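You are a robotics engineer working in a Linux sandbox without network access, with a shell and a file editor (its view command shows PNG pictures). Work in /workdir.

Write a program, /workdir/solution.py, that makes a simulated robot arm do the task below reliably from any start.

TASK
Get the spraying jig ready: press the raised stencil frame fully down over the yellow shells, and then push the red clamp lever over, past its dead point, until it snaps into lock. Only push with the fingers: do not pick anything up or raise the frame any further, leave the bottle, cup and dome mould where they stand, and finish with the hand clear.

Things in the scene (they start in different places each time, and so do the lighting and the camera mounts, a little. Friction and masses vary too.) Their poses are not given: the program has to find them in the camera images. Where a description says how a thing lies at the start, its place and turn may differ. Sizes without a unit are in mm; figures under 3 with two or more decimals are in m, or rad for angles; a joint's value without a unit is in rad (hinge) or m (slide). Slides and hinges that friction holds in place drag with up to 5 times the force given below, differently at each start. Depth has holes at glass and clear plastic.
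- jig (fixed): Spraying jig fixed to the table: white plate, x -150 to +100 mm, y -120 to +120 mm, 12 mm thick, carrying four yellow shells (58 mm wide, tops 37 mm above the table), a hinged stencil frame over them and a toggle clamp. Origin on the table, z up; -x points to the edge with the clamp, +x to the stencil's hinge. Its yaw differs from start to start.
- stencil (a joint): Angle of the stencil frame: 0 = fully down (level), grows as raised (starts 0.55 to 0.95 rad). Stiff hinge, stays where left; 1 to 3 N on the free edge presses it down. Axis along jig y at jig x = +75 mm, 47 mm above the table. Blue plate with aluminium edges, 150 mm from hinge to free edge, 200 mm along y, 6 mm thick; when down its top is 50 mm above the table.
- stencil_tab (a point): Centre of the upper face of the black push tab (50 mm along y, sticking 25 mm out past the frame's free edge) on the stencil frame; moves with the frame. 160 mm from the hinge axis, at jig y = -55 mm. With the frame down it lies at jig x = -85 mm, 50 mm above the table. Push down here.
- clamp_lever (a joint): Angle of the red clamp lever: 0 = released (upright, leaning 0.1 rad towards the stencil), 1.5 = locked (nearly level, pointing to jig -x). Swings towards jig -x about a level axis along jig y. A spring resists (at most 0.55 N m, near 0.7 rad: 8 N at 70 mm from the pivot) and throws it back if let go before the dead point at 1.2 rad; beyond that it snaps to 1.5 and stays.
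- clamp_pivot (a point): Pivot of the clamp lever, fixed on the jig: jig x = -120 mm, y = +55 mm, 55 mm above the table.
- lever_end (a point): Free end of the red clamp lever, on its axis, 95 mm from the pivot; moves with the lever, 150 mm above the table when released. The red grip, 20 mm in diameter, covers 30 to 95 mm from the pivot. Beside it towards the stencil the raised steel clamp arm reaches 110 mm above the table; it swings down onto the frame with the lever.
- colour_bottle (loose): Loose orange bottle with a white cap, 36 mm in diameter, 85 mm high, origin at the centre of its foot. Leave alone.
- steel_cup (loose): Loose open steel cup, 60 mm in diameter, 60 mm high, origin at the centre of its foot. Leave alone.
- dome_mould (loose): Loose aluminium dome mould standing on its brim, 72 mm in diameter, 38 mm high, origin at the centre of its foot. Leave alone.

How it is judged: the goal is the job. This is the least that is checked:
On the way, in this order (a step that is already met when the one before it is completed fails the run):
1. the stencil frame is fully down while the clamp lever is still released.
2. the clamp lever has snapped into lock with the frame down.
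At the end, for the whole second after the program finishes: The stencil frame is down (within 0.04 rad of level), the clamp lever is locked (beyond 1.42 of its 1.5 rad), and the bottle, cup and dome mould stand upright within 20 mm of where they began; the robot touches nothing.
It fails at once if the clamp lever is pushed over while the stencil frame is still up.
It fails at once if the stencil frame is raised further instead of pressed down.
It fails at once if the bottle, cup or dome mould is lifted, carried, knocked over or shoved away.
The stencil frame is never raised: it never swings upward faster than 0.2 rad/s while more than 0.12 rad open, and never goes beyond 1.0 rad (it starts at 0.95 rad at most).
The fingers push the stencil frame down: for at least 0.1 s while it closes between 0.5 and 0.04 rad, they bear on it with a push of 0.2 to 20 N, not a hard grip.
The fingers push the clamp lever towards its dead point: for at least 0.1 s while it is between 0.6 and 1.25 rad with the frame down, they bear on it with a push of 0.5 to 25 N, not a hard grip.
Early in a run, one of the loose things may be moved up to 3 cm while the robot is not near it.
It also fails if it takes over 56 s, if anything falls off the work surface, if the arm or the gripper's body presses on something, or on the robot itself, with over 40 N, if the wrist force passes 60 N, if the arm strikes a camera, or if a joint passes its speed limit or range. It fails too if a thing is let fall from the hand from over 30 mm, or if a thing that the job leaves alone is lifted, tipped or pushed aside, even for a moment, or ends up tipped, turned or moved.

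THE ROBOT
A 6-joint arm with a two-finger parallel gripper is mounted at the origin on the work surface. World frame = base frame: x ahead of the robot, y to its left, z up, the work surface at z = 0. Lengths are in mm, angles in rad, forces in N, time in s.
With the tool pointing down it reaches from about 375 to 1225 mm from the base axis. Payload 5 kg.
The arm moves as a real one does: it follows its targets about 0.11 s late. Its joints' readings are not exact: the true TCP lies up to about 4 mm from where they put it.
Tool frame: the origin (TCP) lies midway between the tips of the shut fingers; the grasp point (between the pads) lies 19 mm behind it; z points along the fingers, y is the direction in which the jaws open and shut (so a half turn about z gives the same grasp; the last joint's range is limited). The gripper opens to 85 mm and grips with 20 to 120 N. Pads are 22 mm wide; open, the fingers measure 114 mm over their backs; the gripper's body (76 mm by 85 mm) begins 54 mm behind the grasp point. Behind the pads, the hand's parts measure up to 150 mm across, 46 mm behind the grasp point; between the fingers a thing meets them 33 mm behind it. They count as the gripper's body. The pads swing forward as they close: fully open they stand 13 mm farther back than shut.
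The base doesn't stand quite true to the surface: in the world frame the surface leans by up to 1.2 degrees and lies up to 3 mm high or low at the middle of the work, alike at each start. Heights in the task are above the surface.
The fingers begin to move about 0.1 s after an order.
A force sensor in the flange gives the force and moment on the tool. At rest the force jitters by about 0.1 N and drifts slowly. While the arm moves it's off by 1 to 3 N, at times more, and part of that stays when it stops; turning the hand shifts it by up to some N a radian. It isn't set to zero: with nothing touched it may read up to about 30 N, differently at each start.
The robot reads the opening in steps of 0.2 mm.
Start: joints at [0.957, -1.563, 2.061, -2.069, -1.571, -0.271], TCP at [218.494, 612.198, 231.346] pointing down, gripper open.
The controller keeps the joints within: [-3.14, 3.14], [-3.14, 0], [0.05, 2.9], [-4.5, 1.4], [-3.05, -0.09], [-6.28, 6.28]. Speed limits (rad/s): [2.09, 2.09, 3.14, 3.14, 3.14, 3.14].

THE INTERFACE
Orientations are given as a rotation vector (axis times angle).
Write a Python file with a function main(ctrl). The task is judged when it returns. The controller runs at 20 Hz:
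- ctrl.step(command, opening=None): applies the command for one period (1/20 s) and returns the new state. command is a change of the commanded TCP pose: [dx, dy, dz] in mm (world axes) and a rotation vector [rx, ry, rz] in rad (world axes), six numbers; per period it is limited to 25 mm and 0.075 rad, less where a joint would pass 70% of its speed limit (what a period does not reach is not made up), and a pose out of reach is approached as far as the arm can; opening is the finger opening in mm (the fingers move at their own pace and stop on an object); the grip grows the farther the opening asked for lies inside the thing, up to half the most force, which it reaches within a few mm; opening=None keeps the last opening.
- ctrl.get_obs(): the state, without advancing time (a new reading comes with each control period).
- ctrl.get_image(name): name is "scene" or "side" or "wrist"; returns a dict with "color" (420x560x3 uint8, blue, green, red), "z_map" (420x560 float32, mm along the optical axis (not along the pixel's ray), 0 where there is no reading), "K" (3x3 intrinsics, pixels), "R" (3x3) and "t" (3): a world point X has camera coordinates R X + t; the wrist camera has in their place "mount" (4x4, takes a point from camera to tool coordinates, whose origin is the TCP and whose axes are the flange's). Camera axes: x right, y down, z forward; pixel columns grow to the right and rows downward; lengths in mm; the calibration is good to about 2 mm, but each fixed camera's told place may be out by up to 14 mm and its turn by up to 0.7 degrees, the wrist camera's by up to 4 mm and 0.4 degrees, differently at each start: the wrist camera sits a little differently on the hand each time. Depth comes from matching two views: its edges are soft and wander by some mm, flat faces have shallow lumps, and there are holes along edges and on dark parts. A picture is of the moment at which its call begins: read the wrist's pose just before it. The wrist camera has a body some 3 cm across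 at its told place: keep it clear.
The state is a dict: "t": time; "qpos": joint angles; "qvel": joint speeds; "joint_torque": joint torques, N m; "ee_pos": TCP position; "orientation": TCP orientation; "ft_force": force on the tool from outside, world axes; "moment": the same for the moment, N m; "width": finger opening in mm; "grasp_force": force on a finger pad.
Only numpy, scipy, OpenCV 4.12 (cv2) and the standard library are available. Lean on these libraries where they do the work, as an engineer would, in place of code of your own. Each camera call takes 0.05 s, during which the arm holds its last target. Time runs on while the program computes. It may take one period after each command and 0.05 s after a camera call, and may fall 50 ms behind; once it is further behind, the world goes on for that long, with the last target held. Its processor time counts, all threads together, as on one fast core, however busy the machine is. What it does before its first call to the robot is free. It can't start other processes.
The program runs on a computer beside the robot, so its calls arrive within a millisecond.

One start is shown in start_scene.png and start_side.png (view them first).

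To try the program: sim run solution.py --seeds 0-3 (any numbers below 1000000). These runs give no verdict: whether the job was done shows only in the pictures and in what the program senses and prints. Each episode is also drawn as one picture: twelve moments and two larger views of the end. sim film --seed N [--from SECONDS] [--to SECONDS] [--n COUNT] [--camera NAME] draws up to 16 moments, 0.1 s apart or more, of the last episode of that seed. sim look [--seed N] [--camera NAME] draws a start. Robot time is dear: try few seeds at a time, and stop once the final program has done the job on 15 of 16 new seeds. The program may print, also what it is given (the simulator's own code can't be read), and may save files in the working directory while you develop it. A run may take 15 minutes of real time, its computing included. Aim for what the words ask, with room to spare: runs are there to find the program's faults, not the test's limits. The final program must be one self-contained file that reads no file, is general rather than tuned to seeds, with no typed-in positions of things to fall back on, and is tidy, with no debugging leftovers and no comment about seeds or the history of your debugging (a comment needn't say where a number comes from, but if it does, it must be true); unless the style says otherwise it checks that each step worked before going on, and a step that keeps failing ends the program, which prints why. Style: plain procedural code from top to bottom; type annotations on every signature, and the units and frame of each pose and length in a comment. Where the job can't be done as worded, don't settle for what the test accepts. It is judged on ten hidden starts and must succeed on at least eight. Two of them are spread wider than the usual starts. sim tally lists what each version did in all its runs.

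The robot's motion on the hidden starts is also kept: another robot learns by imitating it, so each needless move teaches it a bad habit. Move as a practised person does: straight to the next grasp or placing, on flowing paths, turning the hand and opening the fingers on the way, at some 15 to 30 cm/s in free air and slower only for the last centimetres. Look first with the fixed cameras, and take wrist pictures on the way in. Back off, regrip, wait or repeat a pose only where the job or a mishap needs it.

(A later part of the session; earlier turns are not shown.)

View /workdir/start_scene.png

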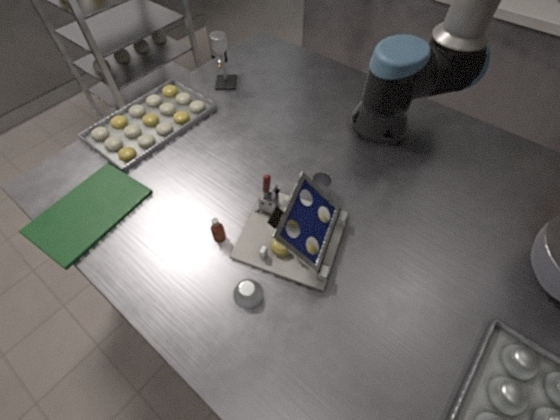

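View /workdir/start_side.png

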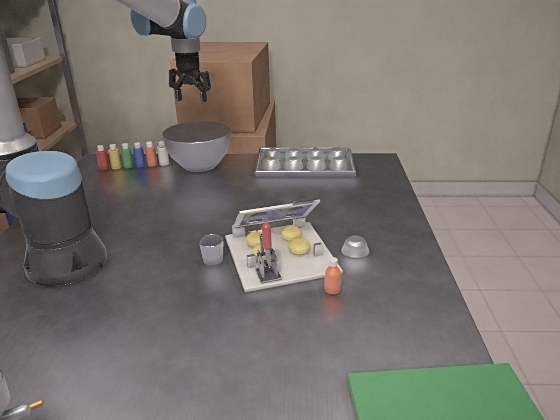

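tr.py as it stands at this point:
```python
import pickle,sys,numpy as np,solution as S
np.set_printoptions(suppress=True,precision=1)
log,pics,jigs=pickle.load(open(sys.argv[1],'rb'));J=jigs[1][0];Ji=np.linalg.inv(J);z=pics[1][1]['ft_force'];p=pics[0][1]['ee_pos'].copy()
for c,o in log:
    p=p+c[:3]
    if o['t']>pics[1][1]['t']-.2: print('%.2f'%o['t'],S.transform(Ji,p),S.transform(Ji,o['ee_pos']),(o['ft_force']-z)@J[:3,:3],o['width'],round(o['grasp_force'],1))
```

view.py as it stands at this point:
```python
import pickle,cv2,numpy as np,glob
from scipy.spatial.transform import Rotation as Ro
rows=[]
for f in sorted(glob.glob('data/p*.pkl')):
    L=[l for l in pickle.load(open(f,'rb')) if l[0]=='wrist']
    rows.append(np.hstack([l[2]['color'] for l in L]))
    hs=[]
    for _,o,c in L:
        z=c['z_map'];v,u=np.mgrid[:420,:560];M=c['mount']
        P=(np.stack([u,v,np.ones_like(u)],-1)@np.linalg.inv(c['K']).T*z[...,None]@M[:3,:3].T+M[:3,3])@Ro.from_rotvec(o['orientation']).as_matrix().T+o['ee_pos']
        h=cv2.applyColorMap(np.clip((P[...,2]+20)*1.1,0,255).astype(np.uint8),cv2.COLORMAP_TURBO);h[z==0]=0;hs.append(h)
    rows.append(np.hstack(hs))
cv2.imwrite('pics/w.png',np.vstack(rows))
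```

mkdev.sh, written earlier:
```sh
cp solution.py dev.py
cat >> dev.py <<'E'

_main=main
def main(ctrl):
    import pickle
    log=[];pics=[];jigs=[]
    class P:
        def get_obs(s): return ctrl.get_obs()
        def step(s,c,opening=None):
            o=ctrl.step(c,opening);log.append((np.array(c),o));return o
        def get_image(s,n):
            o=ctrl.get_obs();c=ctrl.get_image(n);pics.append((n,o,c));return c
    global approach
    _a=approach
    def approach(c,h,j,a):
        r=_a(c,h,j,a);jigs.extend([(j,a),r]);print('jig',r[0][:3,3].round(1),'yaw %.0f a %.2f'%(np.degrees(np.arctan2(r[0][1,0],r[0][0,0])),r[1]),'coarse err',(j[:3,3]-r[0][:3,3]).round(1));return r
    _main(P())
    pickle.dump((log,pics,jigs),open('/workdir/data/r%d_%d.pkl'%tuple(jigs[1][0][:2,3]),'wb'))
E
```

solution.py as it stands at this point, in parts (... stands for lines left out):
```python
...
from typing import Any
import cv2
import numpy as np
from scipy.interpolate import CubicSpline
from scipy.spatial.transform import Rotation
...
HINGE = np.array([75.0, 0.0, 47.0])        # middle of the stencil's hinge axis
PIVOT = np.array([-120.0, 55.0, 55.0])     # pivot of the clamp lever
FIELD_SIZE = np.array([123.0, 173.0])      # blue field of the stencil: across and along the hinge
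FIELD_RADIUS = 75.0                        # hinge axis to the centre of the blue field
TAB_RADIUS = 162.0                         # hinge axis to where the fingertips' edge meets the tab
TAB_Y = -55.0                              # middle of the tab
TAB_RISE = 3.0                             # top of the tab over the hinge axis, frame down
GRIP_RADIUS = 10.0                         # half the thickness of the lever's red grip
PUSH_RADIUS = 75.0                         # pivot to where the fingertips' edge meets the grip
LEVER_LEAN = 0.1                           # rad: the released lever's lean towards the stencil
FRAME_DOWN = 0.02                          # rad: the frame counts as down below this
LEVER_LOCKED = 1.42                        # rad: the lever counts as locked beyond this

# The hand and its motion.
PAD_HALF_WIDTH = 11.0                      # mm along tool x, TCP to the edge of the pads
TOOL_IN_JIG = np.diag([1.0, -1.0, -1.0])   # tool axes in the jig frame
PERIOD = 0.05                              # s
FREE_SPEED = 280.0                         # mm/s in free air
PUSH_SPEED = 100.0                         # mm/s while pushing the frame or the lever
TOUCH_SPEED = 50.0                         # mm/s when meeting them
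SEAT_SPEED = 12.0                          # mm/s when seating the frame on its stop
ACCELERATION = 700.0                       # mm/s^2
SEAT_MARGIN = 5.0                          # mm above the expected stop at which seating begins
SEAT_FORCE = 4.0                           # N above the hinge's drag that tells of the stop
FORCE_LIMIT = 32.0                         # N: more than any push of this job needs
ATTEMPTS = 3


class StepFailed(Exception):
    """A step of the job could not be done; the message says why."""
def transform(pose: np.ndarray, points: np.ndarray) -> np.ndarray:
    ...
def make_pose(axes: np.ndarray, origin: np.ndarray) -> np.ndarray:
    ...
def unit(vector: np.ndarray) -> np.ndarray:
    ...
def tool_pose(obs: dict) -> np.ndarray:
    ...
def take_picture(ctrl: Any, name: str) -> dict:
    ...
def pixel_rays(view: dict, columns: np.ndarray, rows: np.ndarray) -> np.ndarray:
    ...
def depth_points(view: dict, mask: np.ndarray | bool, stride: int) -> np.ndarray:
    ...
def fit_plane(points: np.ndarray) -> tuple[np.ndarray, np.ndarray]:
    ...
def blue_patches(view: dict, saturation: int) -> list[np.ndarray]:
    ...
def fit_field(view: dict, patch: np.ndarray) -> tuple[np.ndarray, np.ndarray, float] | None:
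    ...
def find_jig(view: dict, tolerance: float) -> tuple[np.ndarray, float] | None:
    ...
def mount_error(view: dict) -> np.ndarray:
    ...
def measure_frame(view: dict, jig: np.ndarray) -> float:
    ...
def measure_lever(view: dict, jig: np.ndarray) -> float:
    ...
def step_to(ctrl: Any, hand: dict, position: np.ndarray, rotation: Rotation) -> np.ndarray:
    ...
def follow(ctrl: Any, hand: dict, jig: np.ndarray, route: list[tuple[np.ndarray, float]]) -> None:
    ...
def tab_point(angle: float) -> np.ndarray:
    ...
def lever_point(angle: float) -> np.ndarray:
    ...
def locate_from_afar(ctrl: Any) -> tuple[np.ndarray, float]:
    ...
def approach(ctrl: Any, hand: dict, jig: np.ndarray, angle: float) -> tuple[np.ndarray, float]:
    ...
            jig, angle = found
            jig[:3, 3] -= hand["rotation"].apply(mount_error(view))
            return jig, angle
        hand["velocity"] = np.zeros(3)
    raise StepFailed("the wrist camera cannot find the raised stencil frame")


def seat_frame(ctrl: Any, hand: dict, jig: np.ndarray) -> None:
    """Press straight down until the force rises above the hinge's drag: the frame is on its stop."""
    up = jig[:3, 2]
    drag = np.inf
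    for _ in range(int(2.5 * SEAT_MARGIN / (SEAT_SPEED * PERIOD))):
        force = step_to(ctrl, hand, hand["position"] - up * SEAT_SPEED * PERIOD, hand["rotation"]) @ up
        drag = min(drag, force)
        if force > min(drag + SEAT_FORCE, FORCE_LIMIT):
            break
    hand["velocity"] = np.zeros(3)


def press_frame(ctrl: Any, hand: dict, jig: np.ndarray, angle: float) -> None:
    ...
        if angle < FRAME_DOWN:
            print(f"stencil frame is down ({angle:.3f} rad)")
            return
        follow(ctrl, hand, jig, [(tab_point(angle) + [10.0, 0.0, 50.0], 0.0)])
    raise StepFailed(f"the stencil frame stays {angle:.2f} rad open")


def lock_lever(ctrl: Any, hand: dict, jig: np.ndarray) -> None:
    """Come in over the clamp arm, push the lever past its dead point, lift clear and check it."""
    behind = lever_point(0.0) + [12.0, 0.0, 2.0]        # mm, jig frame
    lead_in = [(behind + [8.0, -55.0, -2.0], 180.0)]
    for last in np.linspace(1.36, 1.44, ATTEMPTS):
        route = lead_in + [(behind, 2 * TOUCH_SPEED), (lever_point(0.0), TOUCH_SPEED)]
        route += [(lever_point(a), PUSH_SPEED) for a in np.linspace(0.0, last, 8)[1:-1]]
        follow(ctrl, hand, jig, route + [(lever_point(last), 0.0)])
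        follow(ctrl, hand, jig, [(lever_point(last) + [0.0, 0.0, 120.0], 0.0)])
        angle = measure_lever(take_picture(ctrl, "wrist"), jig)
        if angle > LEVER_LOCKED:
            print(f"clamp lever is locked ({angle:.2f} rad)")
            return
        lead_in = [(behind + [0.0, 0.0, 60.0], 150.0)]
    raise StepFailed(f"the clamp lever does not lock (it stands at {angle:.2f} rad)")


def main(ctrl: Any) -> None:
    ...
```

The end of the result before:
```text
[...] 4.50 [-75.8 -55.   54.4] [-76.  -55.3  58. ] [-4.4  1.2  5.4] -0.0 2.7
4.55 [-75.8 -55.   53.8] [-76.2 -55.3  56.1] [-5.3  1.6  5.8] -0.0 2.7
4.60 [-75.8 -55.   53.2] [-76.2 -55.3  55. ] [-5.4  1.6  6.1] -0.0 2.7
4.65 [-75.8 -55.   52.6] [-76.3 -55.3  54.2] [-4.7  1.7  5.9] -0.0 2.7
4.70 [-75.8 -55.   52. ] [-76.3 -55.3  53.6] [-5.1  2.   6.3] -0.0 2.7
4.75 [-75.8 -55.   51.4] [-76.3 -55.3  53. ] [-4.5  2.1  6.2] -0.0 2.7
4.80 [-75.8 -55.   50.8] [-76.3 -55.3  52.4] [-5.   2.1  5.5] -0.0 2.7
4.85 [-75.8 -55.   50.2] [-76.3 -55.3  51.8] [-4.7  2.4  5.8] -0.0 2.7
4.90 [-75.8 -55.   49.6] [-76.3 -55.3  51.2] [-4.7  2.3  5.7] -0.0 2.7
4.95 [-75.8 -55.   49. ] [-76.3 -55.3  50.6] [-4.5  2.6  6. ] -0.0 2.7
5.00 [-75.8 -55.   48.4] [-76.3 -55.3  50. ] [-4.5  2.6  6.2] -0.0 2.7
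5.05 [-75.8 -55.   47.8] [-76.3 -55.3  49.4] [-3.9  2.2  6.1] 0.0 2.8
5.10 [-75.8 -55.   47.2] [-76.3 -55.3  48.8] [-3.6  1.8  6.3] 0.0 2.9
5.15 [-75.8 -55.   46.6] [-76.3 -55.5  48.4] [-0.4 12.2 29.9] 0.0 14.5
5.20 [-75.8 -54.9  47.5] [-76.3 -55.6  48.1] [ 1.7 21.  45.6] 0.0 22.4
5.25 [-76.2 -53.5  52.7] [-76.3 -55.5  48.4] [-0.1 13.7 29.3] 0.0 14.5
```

```bash
cd /workdir; python3 - <<'E'
s=open('solution.py').read()
a=s.index("def seat_frame");b=s.index("def lock_lever")
s=s[:a]+'''def frame_route(first: float, last: float, end_speed: float) -> list[tuple[np.ndarray, float]]:
    """Route along the tab's arc from just after one stencil angle to another (mm, jig frame)."""
    between = np.linspace(first, last, 2 + int((first - last) / 0.1))[1:-1]
    return [(tab_point(angle), PUSH_SPEED) for angle in between] + [(tab_point(last), end_speed)]


def correct_height(ctrl: Any, jig: np.ndarray) -> None:
    """With the fingers on the tab, shift the jig pose (mm, world) to the height they feel it at."""
    tcp = transform(np.linalg.inv(jig), ctrl.get_obs()["ee_pos"])
    angle = measure_frame(take_picture(ctrl, "wrist"), jig)
    jig[:3, 3] += jig[:3, 2] * np.clip(tcp[2] - tab_point(angle)[2], -8.0, 8.0)


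def seat_frame(ctrl: Any, hand: dict, jig: np.ndarray) -> None:
    """Press straight down until the force rises above the hinge's drag, then let go at once."""
    up = jig[:3, 2]
    drag = np.inf
    for _ in range(int(SEAT_TRAVEL / (SEAT_SPEED * PERIOD))):
        force = step_to(ctrl, hand, hand["position"] - up * SEAT_SPEED * PERIOD, hand["rotation"]) @ up
        drag = min(drag, force)
        if force > min(drag + SEAT_FORCE, FORCE_LIMIT):
            break
    step_to(ctrl, hand, hand["position"] + up * 3.0, hand["rotation"])


def press_frame(ctrl: Any, hand: dict, jig: np.ndarray, angle: float) -> None:
    """Push the tab down along its arc, and check the frame while lifting off towards the lever."""
    for _ in range(ATTEMPTS):
        angle = max(angle, 2.0 * SEAT_ANGLE)
        above = tab_point(angle) + 12.0 * unit(np.array([np.sin(angle), 0.0, 1.5]))
        route = [(above, 2.0 * TOUCH_SPEED), (tab_point(angle), TOUCH_SPEED)]
        if angle > 2.0 * SIGHT_ANGLE:
            follow(ctrl, hand, jig, route + frame_route(angle, SIGHT_ANGLE, 0.8 * PUSH_SPEED))
            correct_height(ctrl, jig)
            route, angle = [], SIGHT_ANGLE
        follow(ctrl, hand, jig, route + frame_route(angle, SEAT_ANGLE, SEAT_SPEED))
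        seat_frame(ctrl, hand, jig)
        follow(ctrl, hand, jig, [(tab_point(0.0) + [0.0, 4.0, 35.0], 180.0)])
        angle = measure_frame(take_picture(ctrl, "wrist"), jig)
        if angle < FRAME_DOWN:
            print(f"stencil frame is down ({angle:.3f} rad)")
            return
        follow(ctrl, hand, jig, [(tab_point(angle) + [10.0, 0.0, 60.0], 0.0)])
    raise StepFailed(f"the stencil frame stays {angle:.2f} rad open")


'''+s[b:]
s=s.replace("SEAT_SPEED = 12.0 ","SEAT_SPEED = 4.0  ")
s=s.replace('''SEAT_MARGIN = 5.0                          # mm above the expected stop at which seating begins
SEAT_FORCE = 4.0 ''','''SIGHT_ANGLE = 0.09                         # rad: stencil angle at which the last gap is measured
SEAT_ANGLE = 0.009                         # rad: stencil angle at which seating begins
SEAT_TRAVEL = 6.0                          # mm: farthest the fingers feel for the stop
SEAT_FORCE = 3.0 ''')
open('solution.py','w').write(s)
E
sh mkdev.sh; rm data/r*; sim run dev.py --seeds 0,5; python3 tr.py $(ls data/r*|head -1) | tail -n +35
```

```text
seed 0: ran (10.55 s)
  peaks (forces smoothed over 0.04 s; joint_speed as a share of its limit): {'wrist_N': 12.8, 'joint_speed': 0.25}
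  printed:
    jig [593.4 -71.3   3.1] yaw 41 a 0.90 coarse err [-10.3   0.2   2.1]
    stencil frame is down (0.001 rad)
    clamp lever is locked (1.48 rad)
seed 5: ran (9.6 s)
  peaks (forces smoothed over 0.04 s; joint_speed as a share of its limit): {'wrist_N': 13.47, 'joint_speed': 0.27}
  printed:
    jig [517.7  76.4   2.6] yaw 92 a 0.71 coarse err [ 2.5 -0.9  6.1]
    stencil frame is down (0.001 rad)
    clamp lever is locked (1.47 rad)
seed 0 drawn, picture: /workdir/pics/film_12_0.png
seed 5 drawn, picture: /workdir/pics/film_12_5.png
2 run
4.10 [-71.8 -55.   85.8] [-69.3 -55.3  96.1] [-2.6  3.8  7.6] -0.0 2.7
4.15 [-72.8 -55.   81. ] [-70.7 -55.3  91.3] [-3.2  3.7  6.8] -0.0 2.7
4.20 [-73.7 -55.   76.1] [-72.  -55.3  86.5] [-3.5  3.6  7.2] -0.0 2.7
4.25 [-74.4 -55.   71.2] [-73.  -55.3  81.6] [-3.   2.6  7.5] -0.0 2.7
4.30 [-75.1 -55.   66.5] [-73.9 -55.3  76.7] [-3.9  3.8  7.5] -0.0 2.7
4.40 [-75.5 -55.   62.4] [-75.2 -55.3  68.9] [-4.3  0.6  7.1] -0.0 2.7
4.45 [-75.8 -55.   58.2] [-75.6 -55.3  66.1] [-2.8  2.8  7.6] -0.0 2.7
4.50 [-75.9 -55.   54.6] [-75.9 -55.3  62.5] [-4.1  3.   6.4] -0.0 2.7
4.55 [-75.9 -55.   52.4] [-76.1 -55.3  58.9] [-5.4  2.8  5.9] -0.0 2.7
4.60 [-76.  -55.   51.5] [-76.3 -55.3  55.8] [-5.3  1.2  5.4] -0.0 2.7
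4.65 [-76.  -55.   51.3] [-76.4 -55.3  53.6] [-4.8  0.7  5.1] -0.0 2.7
4.70 [-76.  -55.   51.1] [-76.4 -55.3  52.4] [-5.2  1.3  5.8] -0.0 2.7
4.75 [-76.  -55.   50.9] [-76.4 -55.3  51.8] [-4.8  1.8  5.9] -0.0 2.7
4.80 [-76.  -55.   50.7] [-76.4 -55.3  51.5] [-4.7  1.8  5.5] -0.0 2.8
4.85 [-76.  -55.   50.5] [-76.4 -55.3  51.2] [-4.6  2.2  5.8] 0.0 2.8
4.90 [-76.  -55.   50.3] [-76.4 -55.3  51. ] [-4.5  2.1  5.9] 0.0 2.8
4.95 [-76.  -55.   50.1] [-76.4 -55.3  50.8] [-4.4  2.5  6.2] 0.0 2.9
5.00 [-76.  -55.   49.9] [-76.4 -55.3  50.6] [-3.8  4.2 10.9] 0.0 5.1
5.05 [-76.  -55.   52.9] [-76.4 -55.4  50.6] [-3.3  5.5 12.4] 0.0 6.1
5.10 [-76.  -54.9  56.5] [-76.2 -55.1  51.3] [ 1.7 -0.  -0.7] 0.0 0.0
5.15 [-76.  -54.6  61.7] [-76.  -54.8  53.4] [ 1.2 -0.6 -0. ] 0.0 0.0
5.20 [-76.  -53.8  68.4] [-75.9 -54.6  57.1] [ 0.8 -0.1 -0.7] 0.0 0.0
5.25 [-76.  -52.5  76.6] [-75.9 -54.2  62.2] [ 1.1 -0.3 -0.8] 0.0 0.0
5.30 [-76. -51.  85.] [-76.  -53.4  68.7] [ 0.  -0.7 -2.1] 0.0 0.0
5.40 [-76.  -48.6  93.4] [-76.1 -51.8  81.7] [ 0.8 -0.7 -1. ] 0.0 0.0
5.45 [-75.8 -44.5 101.3] [-76.  -50.3  86.9] [ 0.7 -0.8 -2.7] 0.0 0.0
5.50 [-75.5 -39.  108.2] [-76.  -47.7  93.5] [ 0.9 -0.7 -0.4] 0.0 0.0
5.55 [-75.  -32.4 114.1] [-75.8 -43.9 100.6] [ 0.5 -1.8 -0.8] 0.0 0.0
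5.60 [-74.3 -25.1 118.9] [-75.5 -38.7 107.4] [ 0.5 -1.9 -0.1] 0.0 0.0
5.65 [-73.6 -17.2 122.9] [-75.  -32.4 113.2] [ 0.5  0.3 -0.2] 0.0 0.0
5.70 [-72.7  -9.  126. ] [-74.4 -25.3 118.2] [-0.1 -1.1  0.5] 0.0 0.0
5.75 [-71.6  -0.5 128.5] [-73.7 -17.6 122.3] [ 1.5 -0.7  0.6] 0.0 0.0
5.80 [-70.5   8.1 130.4] [-72.8  -9.5 125.6] [-0.3 -0.   1.2] 0.0 0.0
5.85 [-69.5  16.7 131.8] [-71.7  -1.1 128.2] [-0.1 -1.3  2.1] 0.0 0.0
5.90 [-68.7  25.5 132.7] [-70.7   7.5 130.1] [0.5 0.1 1.1] 0.0 0.0
5.95 [-68.6  34.3 133.3] [-69.8  16.1 131.6] [0.8 0.4 1.2] 0.0 0.0
6.00 [-69.6  43.1 133.2] [-69.2  24.9 132.6] [ 0.8 -0.4  0.4] 0.0 0.0
6.05 [-72.7  50.5 132.5] [-69.3  33.7 133.1] [ 0.7 -0.9  0.5] 0.0 0.0
6.10 [-77.6  54.4 131.1] [-70.7  41.9 132.9] [2.1 1.8 0.7] 0.0 0.0
6.15 [-82.4  55.3 129.9] [-73.6  48.3 132.2] [1.8 1.6 0.4] 0.0 0.0
6.20 [-87.2  55.3 129. ] [-77.6  52.3 131.1] [0.9 1.7 0.2] 0.0 0.0
6.25 [-91.2  55.  128.6] [-82.1  54.1 130.1] [ 1.1  1.  -0.5] 0.0 0.0
6.30 [-94.1  54.9 128.7] [-86.5  54.8 129.3] [ 0.6  1.2 -0.3] 0.0 0.0
6.35 [-98.3  54.9 129.3] [-90.3  54.9 129. ] [ 0.6 -0.2 -0.4] 0.0 0.0
6.40 [-103.1   54.9  130.2] [-94.1  54.9 129. ] [4.5 0.5 2. ] 0.0 1.3
6.45 [-108.    55.   130.8] [-98.3  54.9 129.5] [4.3 0.7 2.6] 0.0 1.6
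6.50 [-112.9   55.   130.7] [-102.8   54.9  130.1] [ 4.5 -0.3  1.8] 0.0 1.9
6.55 [-117.8   55.   130.2] [-107.6   54.9  130.4] [5.  0.7 1.4] 0.0 2.2
6.60 [-122.7   55.   129.4] [-112.4   54.9  130.4] [6.4 0.2 2.5] 0.0 2.6
6.65 [-127.5   55.   128.3] [-117.3   54.9  130.1] [ 6.2 -0.   6.3] 0.0 3.1
6.70 [-132.2   55.   127. ] [-122.2   54.8  129.4] [6.7 2.1 9.1] 0.0 3.5
6.75 [-136.8   55.   125.4] [-127.    54.7  128.5] [ 5.   2.4 10.3] -0.0 3.9
6.80 [-141.4   55.   123.4] [-131.8   54.6  127.2] [ 5.1  3.3 10.6] -0.0 4.1
6.85 [-145.7   55.   121.2] [-136.4   54.7  125.6] [6.9 0.4 7.7] 0.0 4.3
6.90 [-149.9   55.   118.6] [-140.9   54.6  123.7] [5.5 2.2 9.6] 0.0 4.5
6.95 [-154.    55.   115.8] [-145.4   54.5  121.6] [ 5.1  2.3 11.4] -0.0 4.6
7.00 [-157.8   55.   112.8] [-149.8   54.5  119.2] [ 2.8  3.5 13.4] -0.0 4.7
7.05 [-161.5   55.   109.5] [-153.9   54.4  116.5] [ 2.   3.5 12.9] -0.0 4.4
7.10 [-164.9   55.   106. ] [-157.9   54.4  113.5] [ 0.3  3.5 12.5] -0.0 4.2
7.15 [-168.1   55.   102.2] [-161.6   54.4  110.2] [-0.1  3.7 11.1] 0.0 3.7
7.20 [-171.    55.    98.3] [-165.    54.4  106.7] [-0.3  2.7  9.7] 0.0 3.1
7.25 [-173.6   55.    94.1] [-168.2   54.4  102.9] [-1.7  0.7  7.8] 0.0 2.3
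7.30 [-175.7   55.    90.4] [-171.    54.5   98.9] [-0.6  0.2  4.1] 0.0 1.3
7.35 [-176.9   55.    88.3] [-173.4   54.7   94.9] [ 0.4 -0.2  0.7] 0.0 0.2
7.40 [-177.3   55.    87.5] [-175.1   54.9   91.5] [-0.8  0.  -0.2] 0.0 0.0
7.45 [-177.3   55.    89.1] [-176.3   55.1   89.3] [-0.   0.7 -0.6] 0.0 0.0
7.50 [-177.3   55.    92.3] [-176.8   55.2   88.7] [ 0.9 -0.3 -0.6] 0.0 0.0
7.55 [-177.3   55.    97.1] [-177.1   55.3   90. ] [ 0.8  0.7 -0.8] 0.0 0.0
7.60 [-177.3   55.   103.4] [-177.2   55.3   93. ] [ 0.5  0.4 -1.6] 0.0 0.0
7.65 [-177.3   55.   111.3] [-177.2   55.2   97.6] [ 0.5  0.1 -1.3] 0.0 0.0
7.70 [-177.3   55.   120.8] [-177.2   55.2  103.8] [-0.1  0.1 -1.5] 0.0 0.0
7.75 [-177.3   55.   131.8] [-177.3   55.2  111.6] [ 1.1  0.3 -1.6] 0.0 0.0
7.80 [-177.3   55.   144.4] [-177.3   55.1  120.9] [ 0.6 -0.1 -0.5] 0.0 0.0
7.85 [-177.3   55.   157.5] [-177.3   55.   131.8] [-0.7  0.3 -1.7] 0.0 0.0
7.90 [-177.3   55.   169.2] [-177.4   54.9  143.8] [ 0.9 -1.  -0.3] 0.0 0.0
7.95 [-177.3   55.   179.3] [-177.5   54.8  156. ] [ 1.2 -0.2 -0.1] 0.0 0.0
8.00 [-177.3   55.   187.9] [-177.6   54.7  167.5] [ 1.1 -0.7 -0.5] 0.0 0.0
8.05 [-177.3   55.   195. ] [-177.6   54.6  177.7] [ 1.  -1.3  0.6] 0.0 0.0
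8.10 [-177.3   55.   200.4] [-177.6   54.6  186.4] [0.9 0.3 0.4] 0.0 0.0
8.15 [-177.3   55.   204.3] [-177.6   54.7  193.6] [ 0.1 -0.2  1. ] 0.0 0.0
8.20 [-177.3   55.   206.6] [-177.5   54.7  199.2] [0.7 0.5 0.3] 0.0 0.0
8.25 [-177.3   55.   207.5] [-177.5   54.7  203.2] [ 1.7 -0.2  0.8] 0.0 0.0
```

View /workdir/pics/film_12_0.png

```bash
cd /workdir; cat > view.py <<'E'
import pickle,cv2,numpy as np,sys
rows=[np.hstack([p[2]['color'] for p in pickle.load(open(f,'rb'))[1] if p[0]=='wrist'][:4]) for f in sys.argv[1:]]
cv2.imwrite('pics/w.png',cv2.resize(np.vstack(rows),None,fx=.8,fy=.8,interpolation=cv2.INTER_AREA))
E
python3 view.py data/r*; sim film --seed 0 --from 6.0 --to 8.4 --n 12 --camera side
```

View /workdir/pics/w.png

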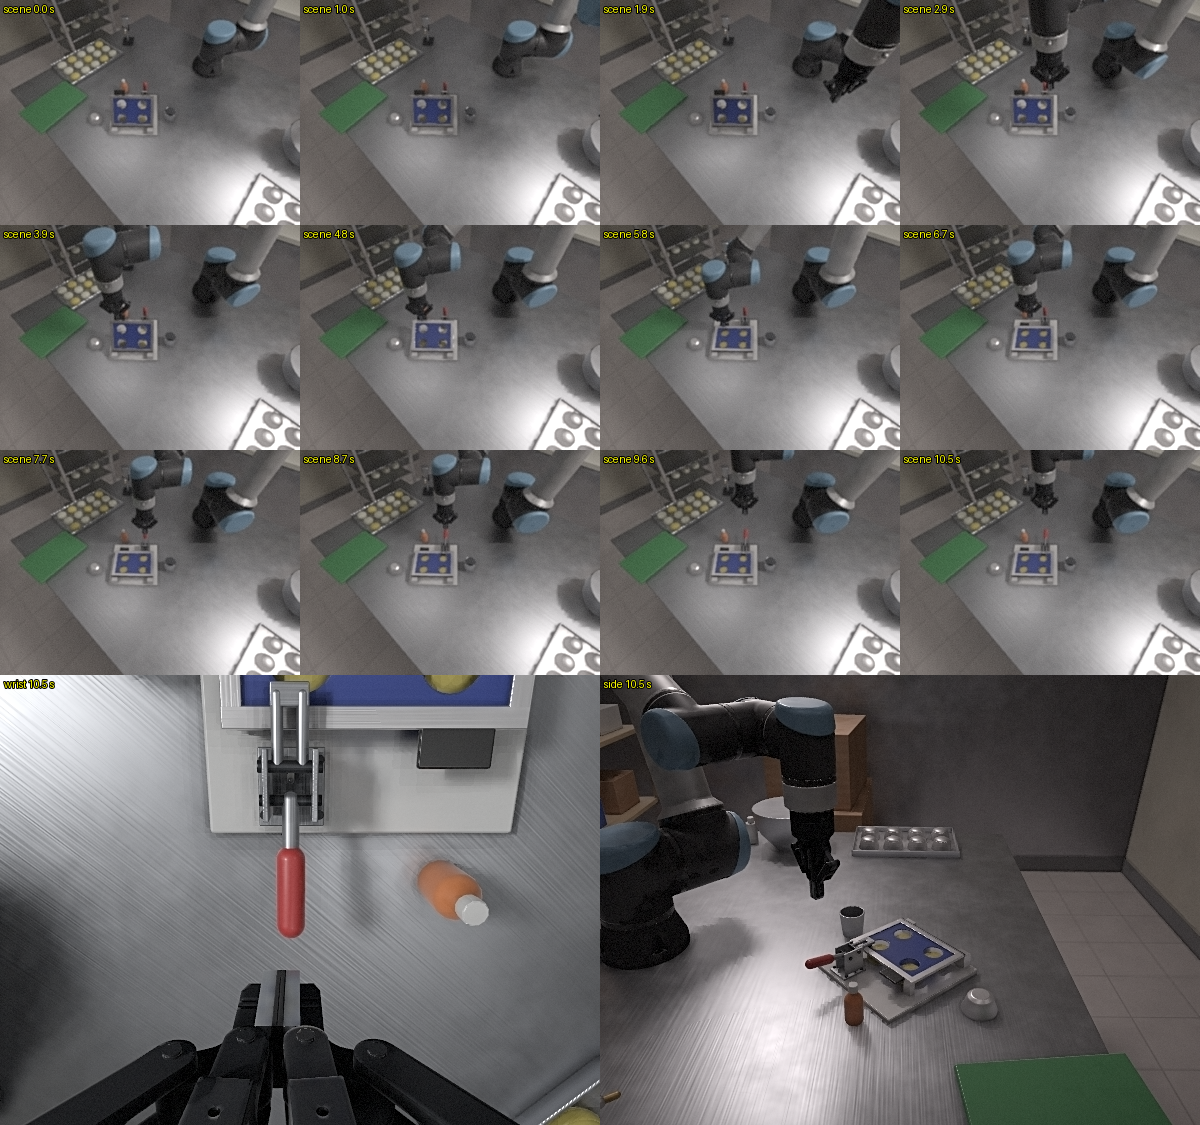

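```text
picture: /workdir/pics/part_0_0.png
```

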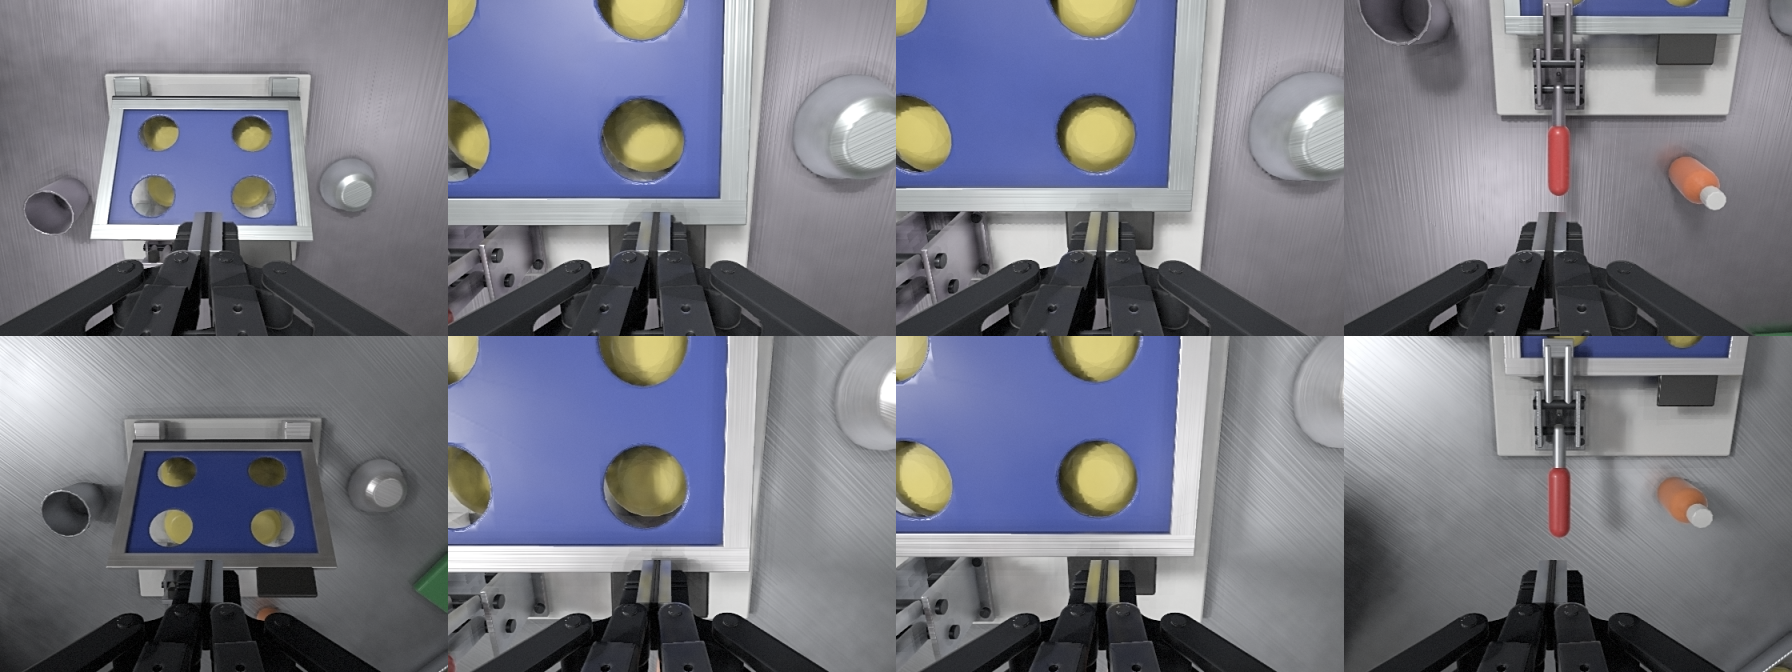

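```bash
cd /workdir; python3 - <<'E'
s=open('solution.py').read()
s=s.replace("LEVER_LOCKED = 1.42                        # rad: the lever counts as locked beyond this","LEVER_LOCKED = 1.35                        # rad: a free lever seen beyond this has snapped home")
open('solution.py','w').write(s)
E
cat > summ.py <<'E'
import pickle,sys,numpy as np,solution as S
np.set_printoptions(suppress=True,precision=1)
class C:
    def __init__(s,o,c): s.o,s.c=o,c
    def get_obs(s): return s.o
    def get_image(s,n): return s.c
for f in sys.argv[1:]:
    log,pics,jigs=pickle.load(open(f,'rb'));J=jigs[1][0];Ji=np.linalg.inv(J);z=pics[1][1]['ft_force']
    t=np.array([o['t'] for c,o in log]);P=np.array([S.transform(Ji,o['ee_pos']) for c,o in log]);F=np.array([(o['ft_force']-z)@J[:3,:3] for c,o in log]);N=np.linalg.norm(F,axis=1)
    sw=(t>pics[1][1]['t'])&(t<pics[2][1]['t'])&(P[:,2]<110);se=(t>pics[2][1]['t'])&(t<pics[3][1]['t']);lv=t>pics[3][1]['t']
    creep=sum(abs(np.linalg.norm(c[:3])-.2)<1e-6 for c,o in log)
    errs=[]
    for n,o,c in pics[:2]:
        v=S.take_picture(C(o,c),n);errs.append([round(r[2]) if r else None for s in (100,70,50,35) for r in [S.fit_field(v,(S.blue_patches(v,s) or [np.zeros((420,560),bool)])[0])]])
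    rel=np.where(lv&(N>3.5))[0][-1];e=P[rel]-[11,0,0]-S.PIVOT
    print(f[5:-4].ljust(10),'pics',len(pics),'swing %.1f seat %.1f lever %.1f'%(np.median(N[sw]),N[se].max(),N[lv].max()),'creep',creep,'zmin %.1f'%P[:,2].min(),'release %.2f'%(np.arctan2(-e[0],e[2])+.232),'gaps',(np.diff(t)>.051).sum(),'q3max %.2f'%max(o['qpos'][2] for c,o in log),'mount',S.mount_error(v),errs)
E
sh mkdev.sh; sim run dev.py --seeds 1-4,6-7 | grep -v drawn; python3 summ.py data/r*
```

```text
seed 1: ran (9.0 s)
  peaks (forces smoothed over 0.04 s; joint_speed as a share of its limit): {'wrist_N': 13.66, 'joint_speed': 0.31}
  printed:
    jig [527.  200.9   4.5] yaw 109 a 0.60 coarse err [  0.1   3.1 -14.3]
    stencil frame is down (0.000 rad)
    clamp lever is locked (1.49 rad)
seed 2: ran (10.15 s)
  peaks (forces smoothed over 0.04 s; joint_speed as a share of its limit): {'wrist_N': 12.88, 'joint_speed': 0.22}
  printed:
    jig [665.8 107.7   4.5] yaw 70 a 0.94 coarse err [ -9.6  14.3 -13.5]
    stencil frame is down (0.001 rad)
    clamp lever is locked (1.48 rad)
seed 3: ran (10.1 s)
  peaks (forces smoothed over 0.04 s; joint_speed as a share of its limit): {'wrist_N': 11.58, 'joint_speed': 0.33}
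  printed:
    jig [497.1 -91.1   3.7] yaw 104 a 0.66 coarse err [ 1.1  5.1 -8.7]
    stencil frame is down (0.000 rad)
    clamp lever is locked (1.47 rad)
seed 4: ran (9.95 s)
  peaks (forces smoothed over 0.04 s; joint_speed as a share of its limit): {'wrist_N': 11.02, 'joint_speed': 0.25}
  printed:
    jig [613.6 113.3  -1.3] yaw 97 a 0.94 coarse err [-7.4  3.9  9.5]
    stencil frame is down (0.000 rad)
    clamp lever is locked (1.56 rad)
seed 6: ran (9.55 s)
  peaks (forces smoothed over 0.04 s; joint_speed as a share of its limit): {'wrist_N': 11.59, 'joint_speed': 0.25}
  printed:
    jig [580.9  78.6   6.1] yaw 72 a 0.57 coarse err [ 6.2  5.  -4. ]
    stencil frame is down (-0.000 rad)
    clamp lever is locked (1.46 rad)
seed 7: ran (10.45 s)
  peaks (forces smoothed over 0.04 s; joint_speed as a share of its limit): {'wrist_N': 12.82, 'joint_speed': 0.23}
  printed:
    jig [648.4  17.7   5.1] yaw 47 a 0.95 coarse err [-13.5   9.2  -8.6]
    stencil frame is down (0.002 rad)
    clamp lever is locked (1.45 rad)
6 run
r497_-91   pics 5 swing 6.3 seat 11.6 lever 11.3 creep 10 zmin 50.4 release 1.19 gaps 3 q3max 2.42 mount [-0.2  0.6  0. ] [[9, 1, 3, 7], [1, 0, 1, 2]]
r517_76    pics 5 swing 8.6 seat 13.9 lever 14.1 creep 8 zmin 50.6 release 1.19 gaps 3 q3max 2.49 mount [2.5 1.5 0. ] [[55, 9, 5, 2], [2, 1, 1, 5]]
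r527_200   pics 5 swing 9.0 seat 15.6 lever 13.1 creep 8 zmin 50.7 release 0.83 gaps 3 q3max 2.40 mount [-2.2 -2.1  0. ] [[16, 6, 3, 1], [1, 2, 2, 7]]
r580_78    pics 5 swing 2.6 seat 8.0 lever 12.7 creep 8 zmin 50.4 release 1.19 gaps 3 q3max 2.49 mount [-0.8  1.5  0. ] [[None, 11, 5, 1], [0, 2, 3, 4]]
r593_-71   pics 5 swing 1.6 seat 10.0 lever 13.8 creep 7 zmin 50.6 release 1.18 gaps 3 q3max 2.54 mount [-2.5  2.1  0. ] [[10, 4, 2, 3], [1, 1, 2, 2]]
r613_113   pics 5 swing 8.6 seat 12.1 lever 11.3 creep 7 zmin 50.7 release 1.19 gaps 3 q3max 2.31 mount [-0.1  0.6  0. ] [[None, 36, 6, 2], [1, 1, 2, 3]]
r648_17    pics 5 swing 3.2 seat 10.5 lever 14.0 creep 8 zmin 50.4 release 1.19 gaps 3 q3max 2.47 mount [-0.4 -0.9  0. ] [[9, 3, 0, 2], [2, 1, 2, 3]]
r665_107   pics 5 swing 8.1 seat 13.5 lever 14.6 creep 8 zmin 50.6 release 1.18 gaps 3 q3max 2.37 mount [-3.  1.  0.] [[11, 5, 2, 2], [2, 0, 1, 3]]
```

```bash
cd /workdir; python3 tr.py data/r527_200.pkl | tail -n 48 | head -34; python3 view.py data/r527* data/r613* data/r648* data/r497*
```

View /workdir/pics/w.png

```text
5.30 [-68.7  25.5 132.7] [-70.7   7.4 130.1] [-0.1  1.6  2.1] 0.0 0.0
5.35 [-68.6  34.3 133.3] [-69.8  16.1 131.6] [-0.9  1.6  1.7] 0.0 0.0
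5.40 [-69.6  43.1 133.2] [-69.2  24.9 132.6] [0.  1.5 1.4] 0.0 0.0
5.45 [-72.7  50.5 132.5] [-69.3  33.6 133.1] [0.8 1.1 1.4] 0.0 0.0
5.50 [-77.6  54.4 131.1] [-70.7  41.9 132.9] [0.7 2.6 1.8] 0.0 0.0
5.55 [-82.4  55.3 129.9] [-73.6  48.3 132.2] [0.6 2.1 1.9] 0.0 0.0
5.60 [-87.2  55.3 129. ] [-77.6  52.2 131.2] [1.9 2.8 0.9] 0.0 0.0
5.65 [-91.2  55.  128.6] [-82.1  54.1 130.1] [0.5 1.5 0.2] 0.0 0.0
5.70 [-94.1  54.9 128.7] [-86.5  54.8 129.3] [-0.2  2.1  0.8] 0.0 0.0
5.75 [-98.3  54.9 129.3] [-90.3  54.9 129. ] [1.2 0.8 1. ] 0.0 0.0
5.80 [-103.1   54.9  130.2] [-94.1  54.9 129. ] [3.1 1.4 3.1] 0.0 1.3
5.85 [-108.    55.   130.8] [-98.3  54.9 129.5] [3.9 2.5 3.9] 0.0 1.6
5.90 [-112.9   55.   130.7] [-102.8   55.   130.1] [5.2 2.2 1.8] 0.0 1.9
5.95 [-117.8   55.   130.2] [-107.5   55.   130.4] [5.5 2.  0.6] 0.0 2.2
6.00 [-122.7   55.   129.4] [-112.3   55.   130.3] [5.1 2.5 2.4] 0.0 2.5
6.05 [-127.5   55.   128.3] [-117.2   55.   129.9] [5.4 1.5 4.3] 0.0 2.9
6.10 [-132.2   55.   127. ] [-122.    55.   129.2] [6.9 2.8 5.1] 0.0 3.3
6.15 [-136.8   55.   125.4] [-126.8   54.9  128.2] [6.7 3.1 7. ] 0.0 3.7
6.20 [-141.4   55.   123.4] [-131.6   54.9  126.9] [8.  2.7 5.8] 0.0 3.7
6.25 [-145.7   55.   121.2] [-136.2   54.9  125.3] [7.6 2.7 7.6] 0.0 4.1
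6.30 [-149.9   55.   118.6] [-140.7   54.9  123.4] [6.5 3.3 7.6] 0.0 4.2
6.35 [-154.    55.   115.8] [-145.1   54.9  121.3] [5.6 4.9 8.7] 0.0 4.3
6.40 [-157.8   55.   112.8] [-149.4   54.8  118.8] [ 5.6  4.9 10.7] 0.0 4.3
6.45 [-161.5   55.   109.5] [-153.6   54.8  116.1] [ 3.3  5.  10.2] 0.0 4.1
6.50 [-164.9   55.   106. ] [-157.5   54.8  113.1] [ 1.6  5.7 10.3] -0.0 3.8
6.55 [-168.1   55.   102.2] [-161.3   54.8  109.9] [ 2.3  5.2 10.4] 0.0 3.4
6.60 [-171.    55.    98.3] [-164.8   54.8  106.4] [0.2 4.9 8.3] 0.0 2.8
6.65 [-173.6   55.    94.1] [-168.    54.8  102.7] [-0.2  3.6  7. ] 0.0 2.0
6.70 [-175.7   55.    90.4] [-170.9   54.8   98.7] [-1.4  3.9  5.1] 0.0 1.1
6.75 [-176.9   55.    88.3] [-173.3   54.8   94.8] [-0.4  1.   1.9] 0.0 0.2
6.80 [-177.3   55.    87.5] [-175.1   55.    91.4] [ 0.4  1.2 -0.1] 0.0 0.0
6.85 [-177.3   55.    89.1] [-176.3   55.1   89.3] [0.6 1.2 0.1] 0.0 0.0
6.90 [-177.3   55.    92.3] [-176.8   55.2   88.7] [0.2 1.2 0.1] 0.0 0.0
6.95 [-177.3   55.    97.1] [-177.1   55.3   90. ] [0.8 1.6 0.7] 0.0 0.0
```

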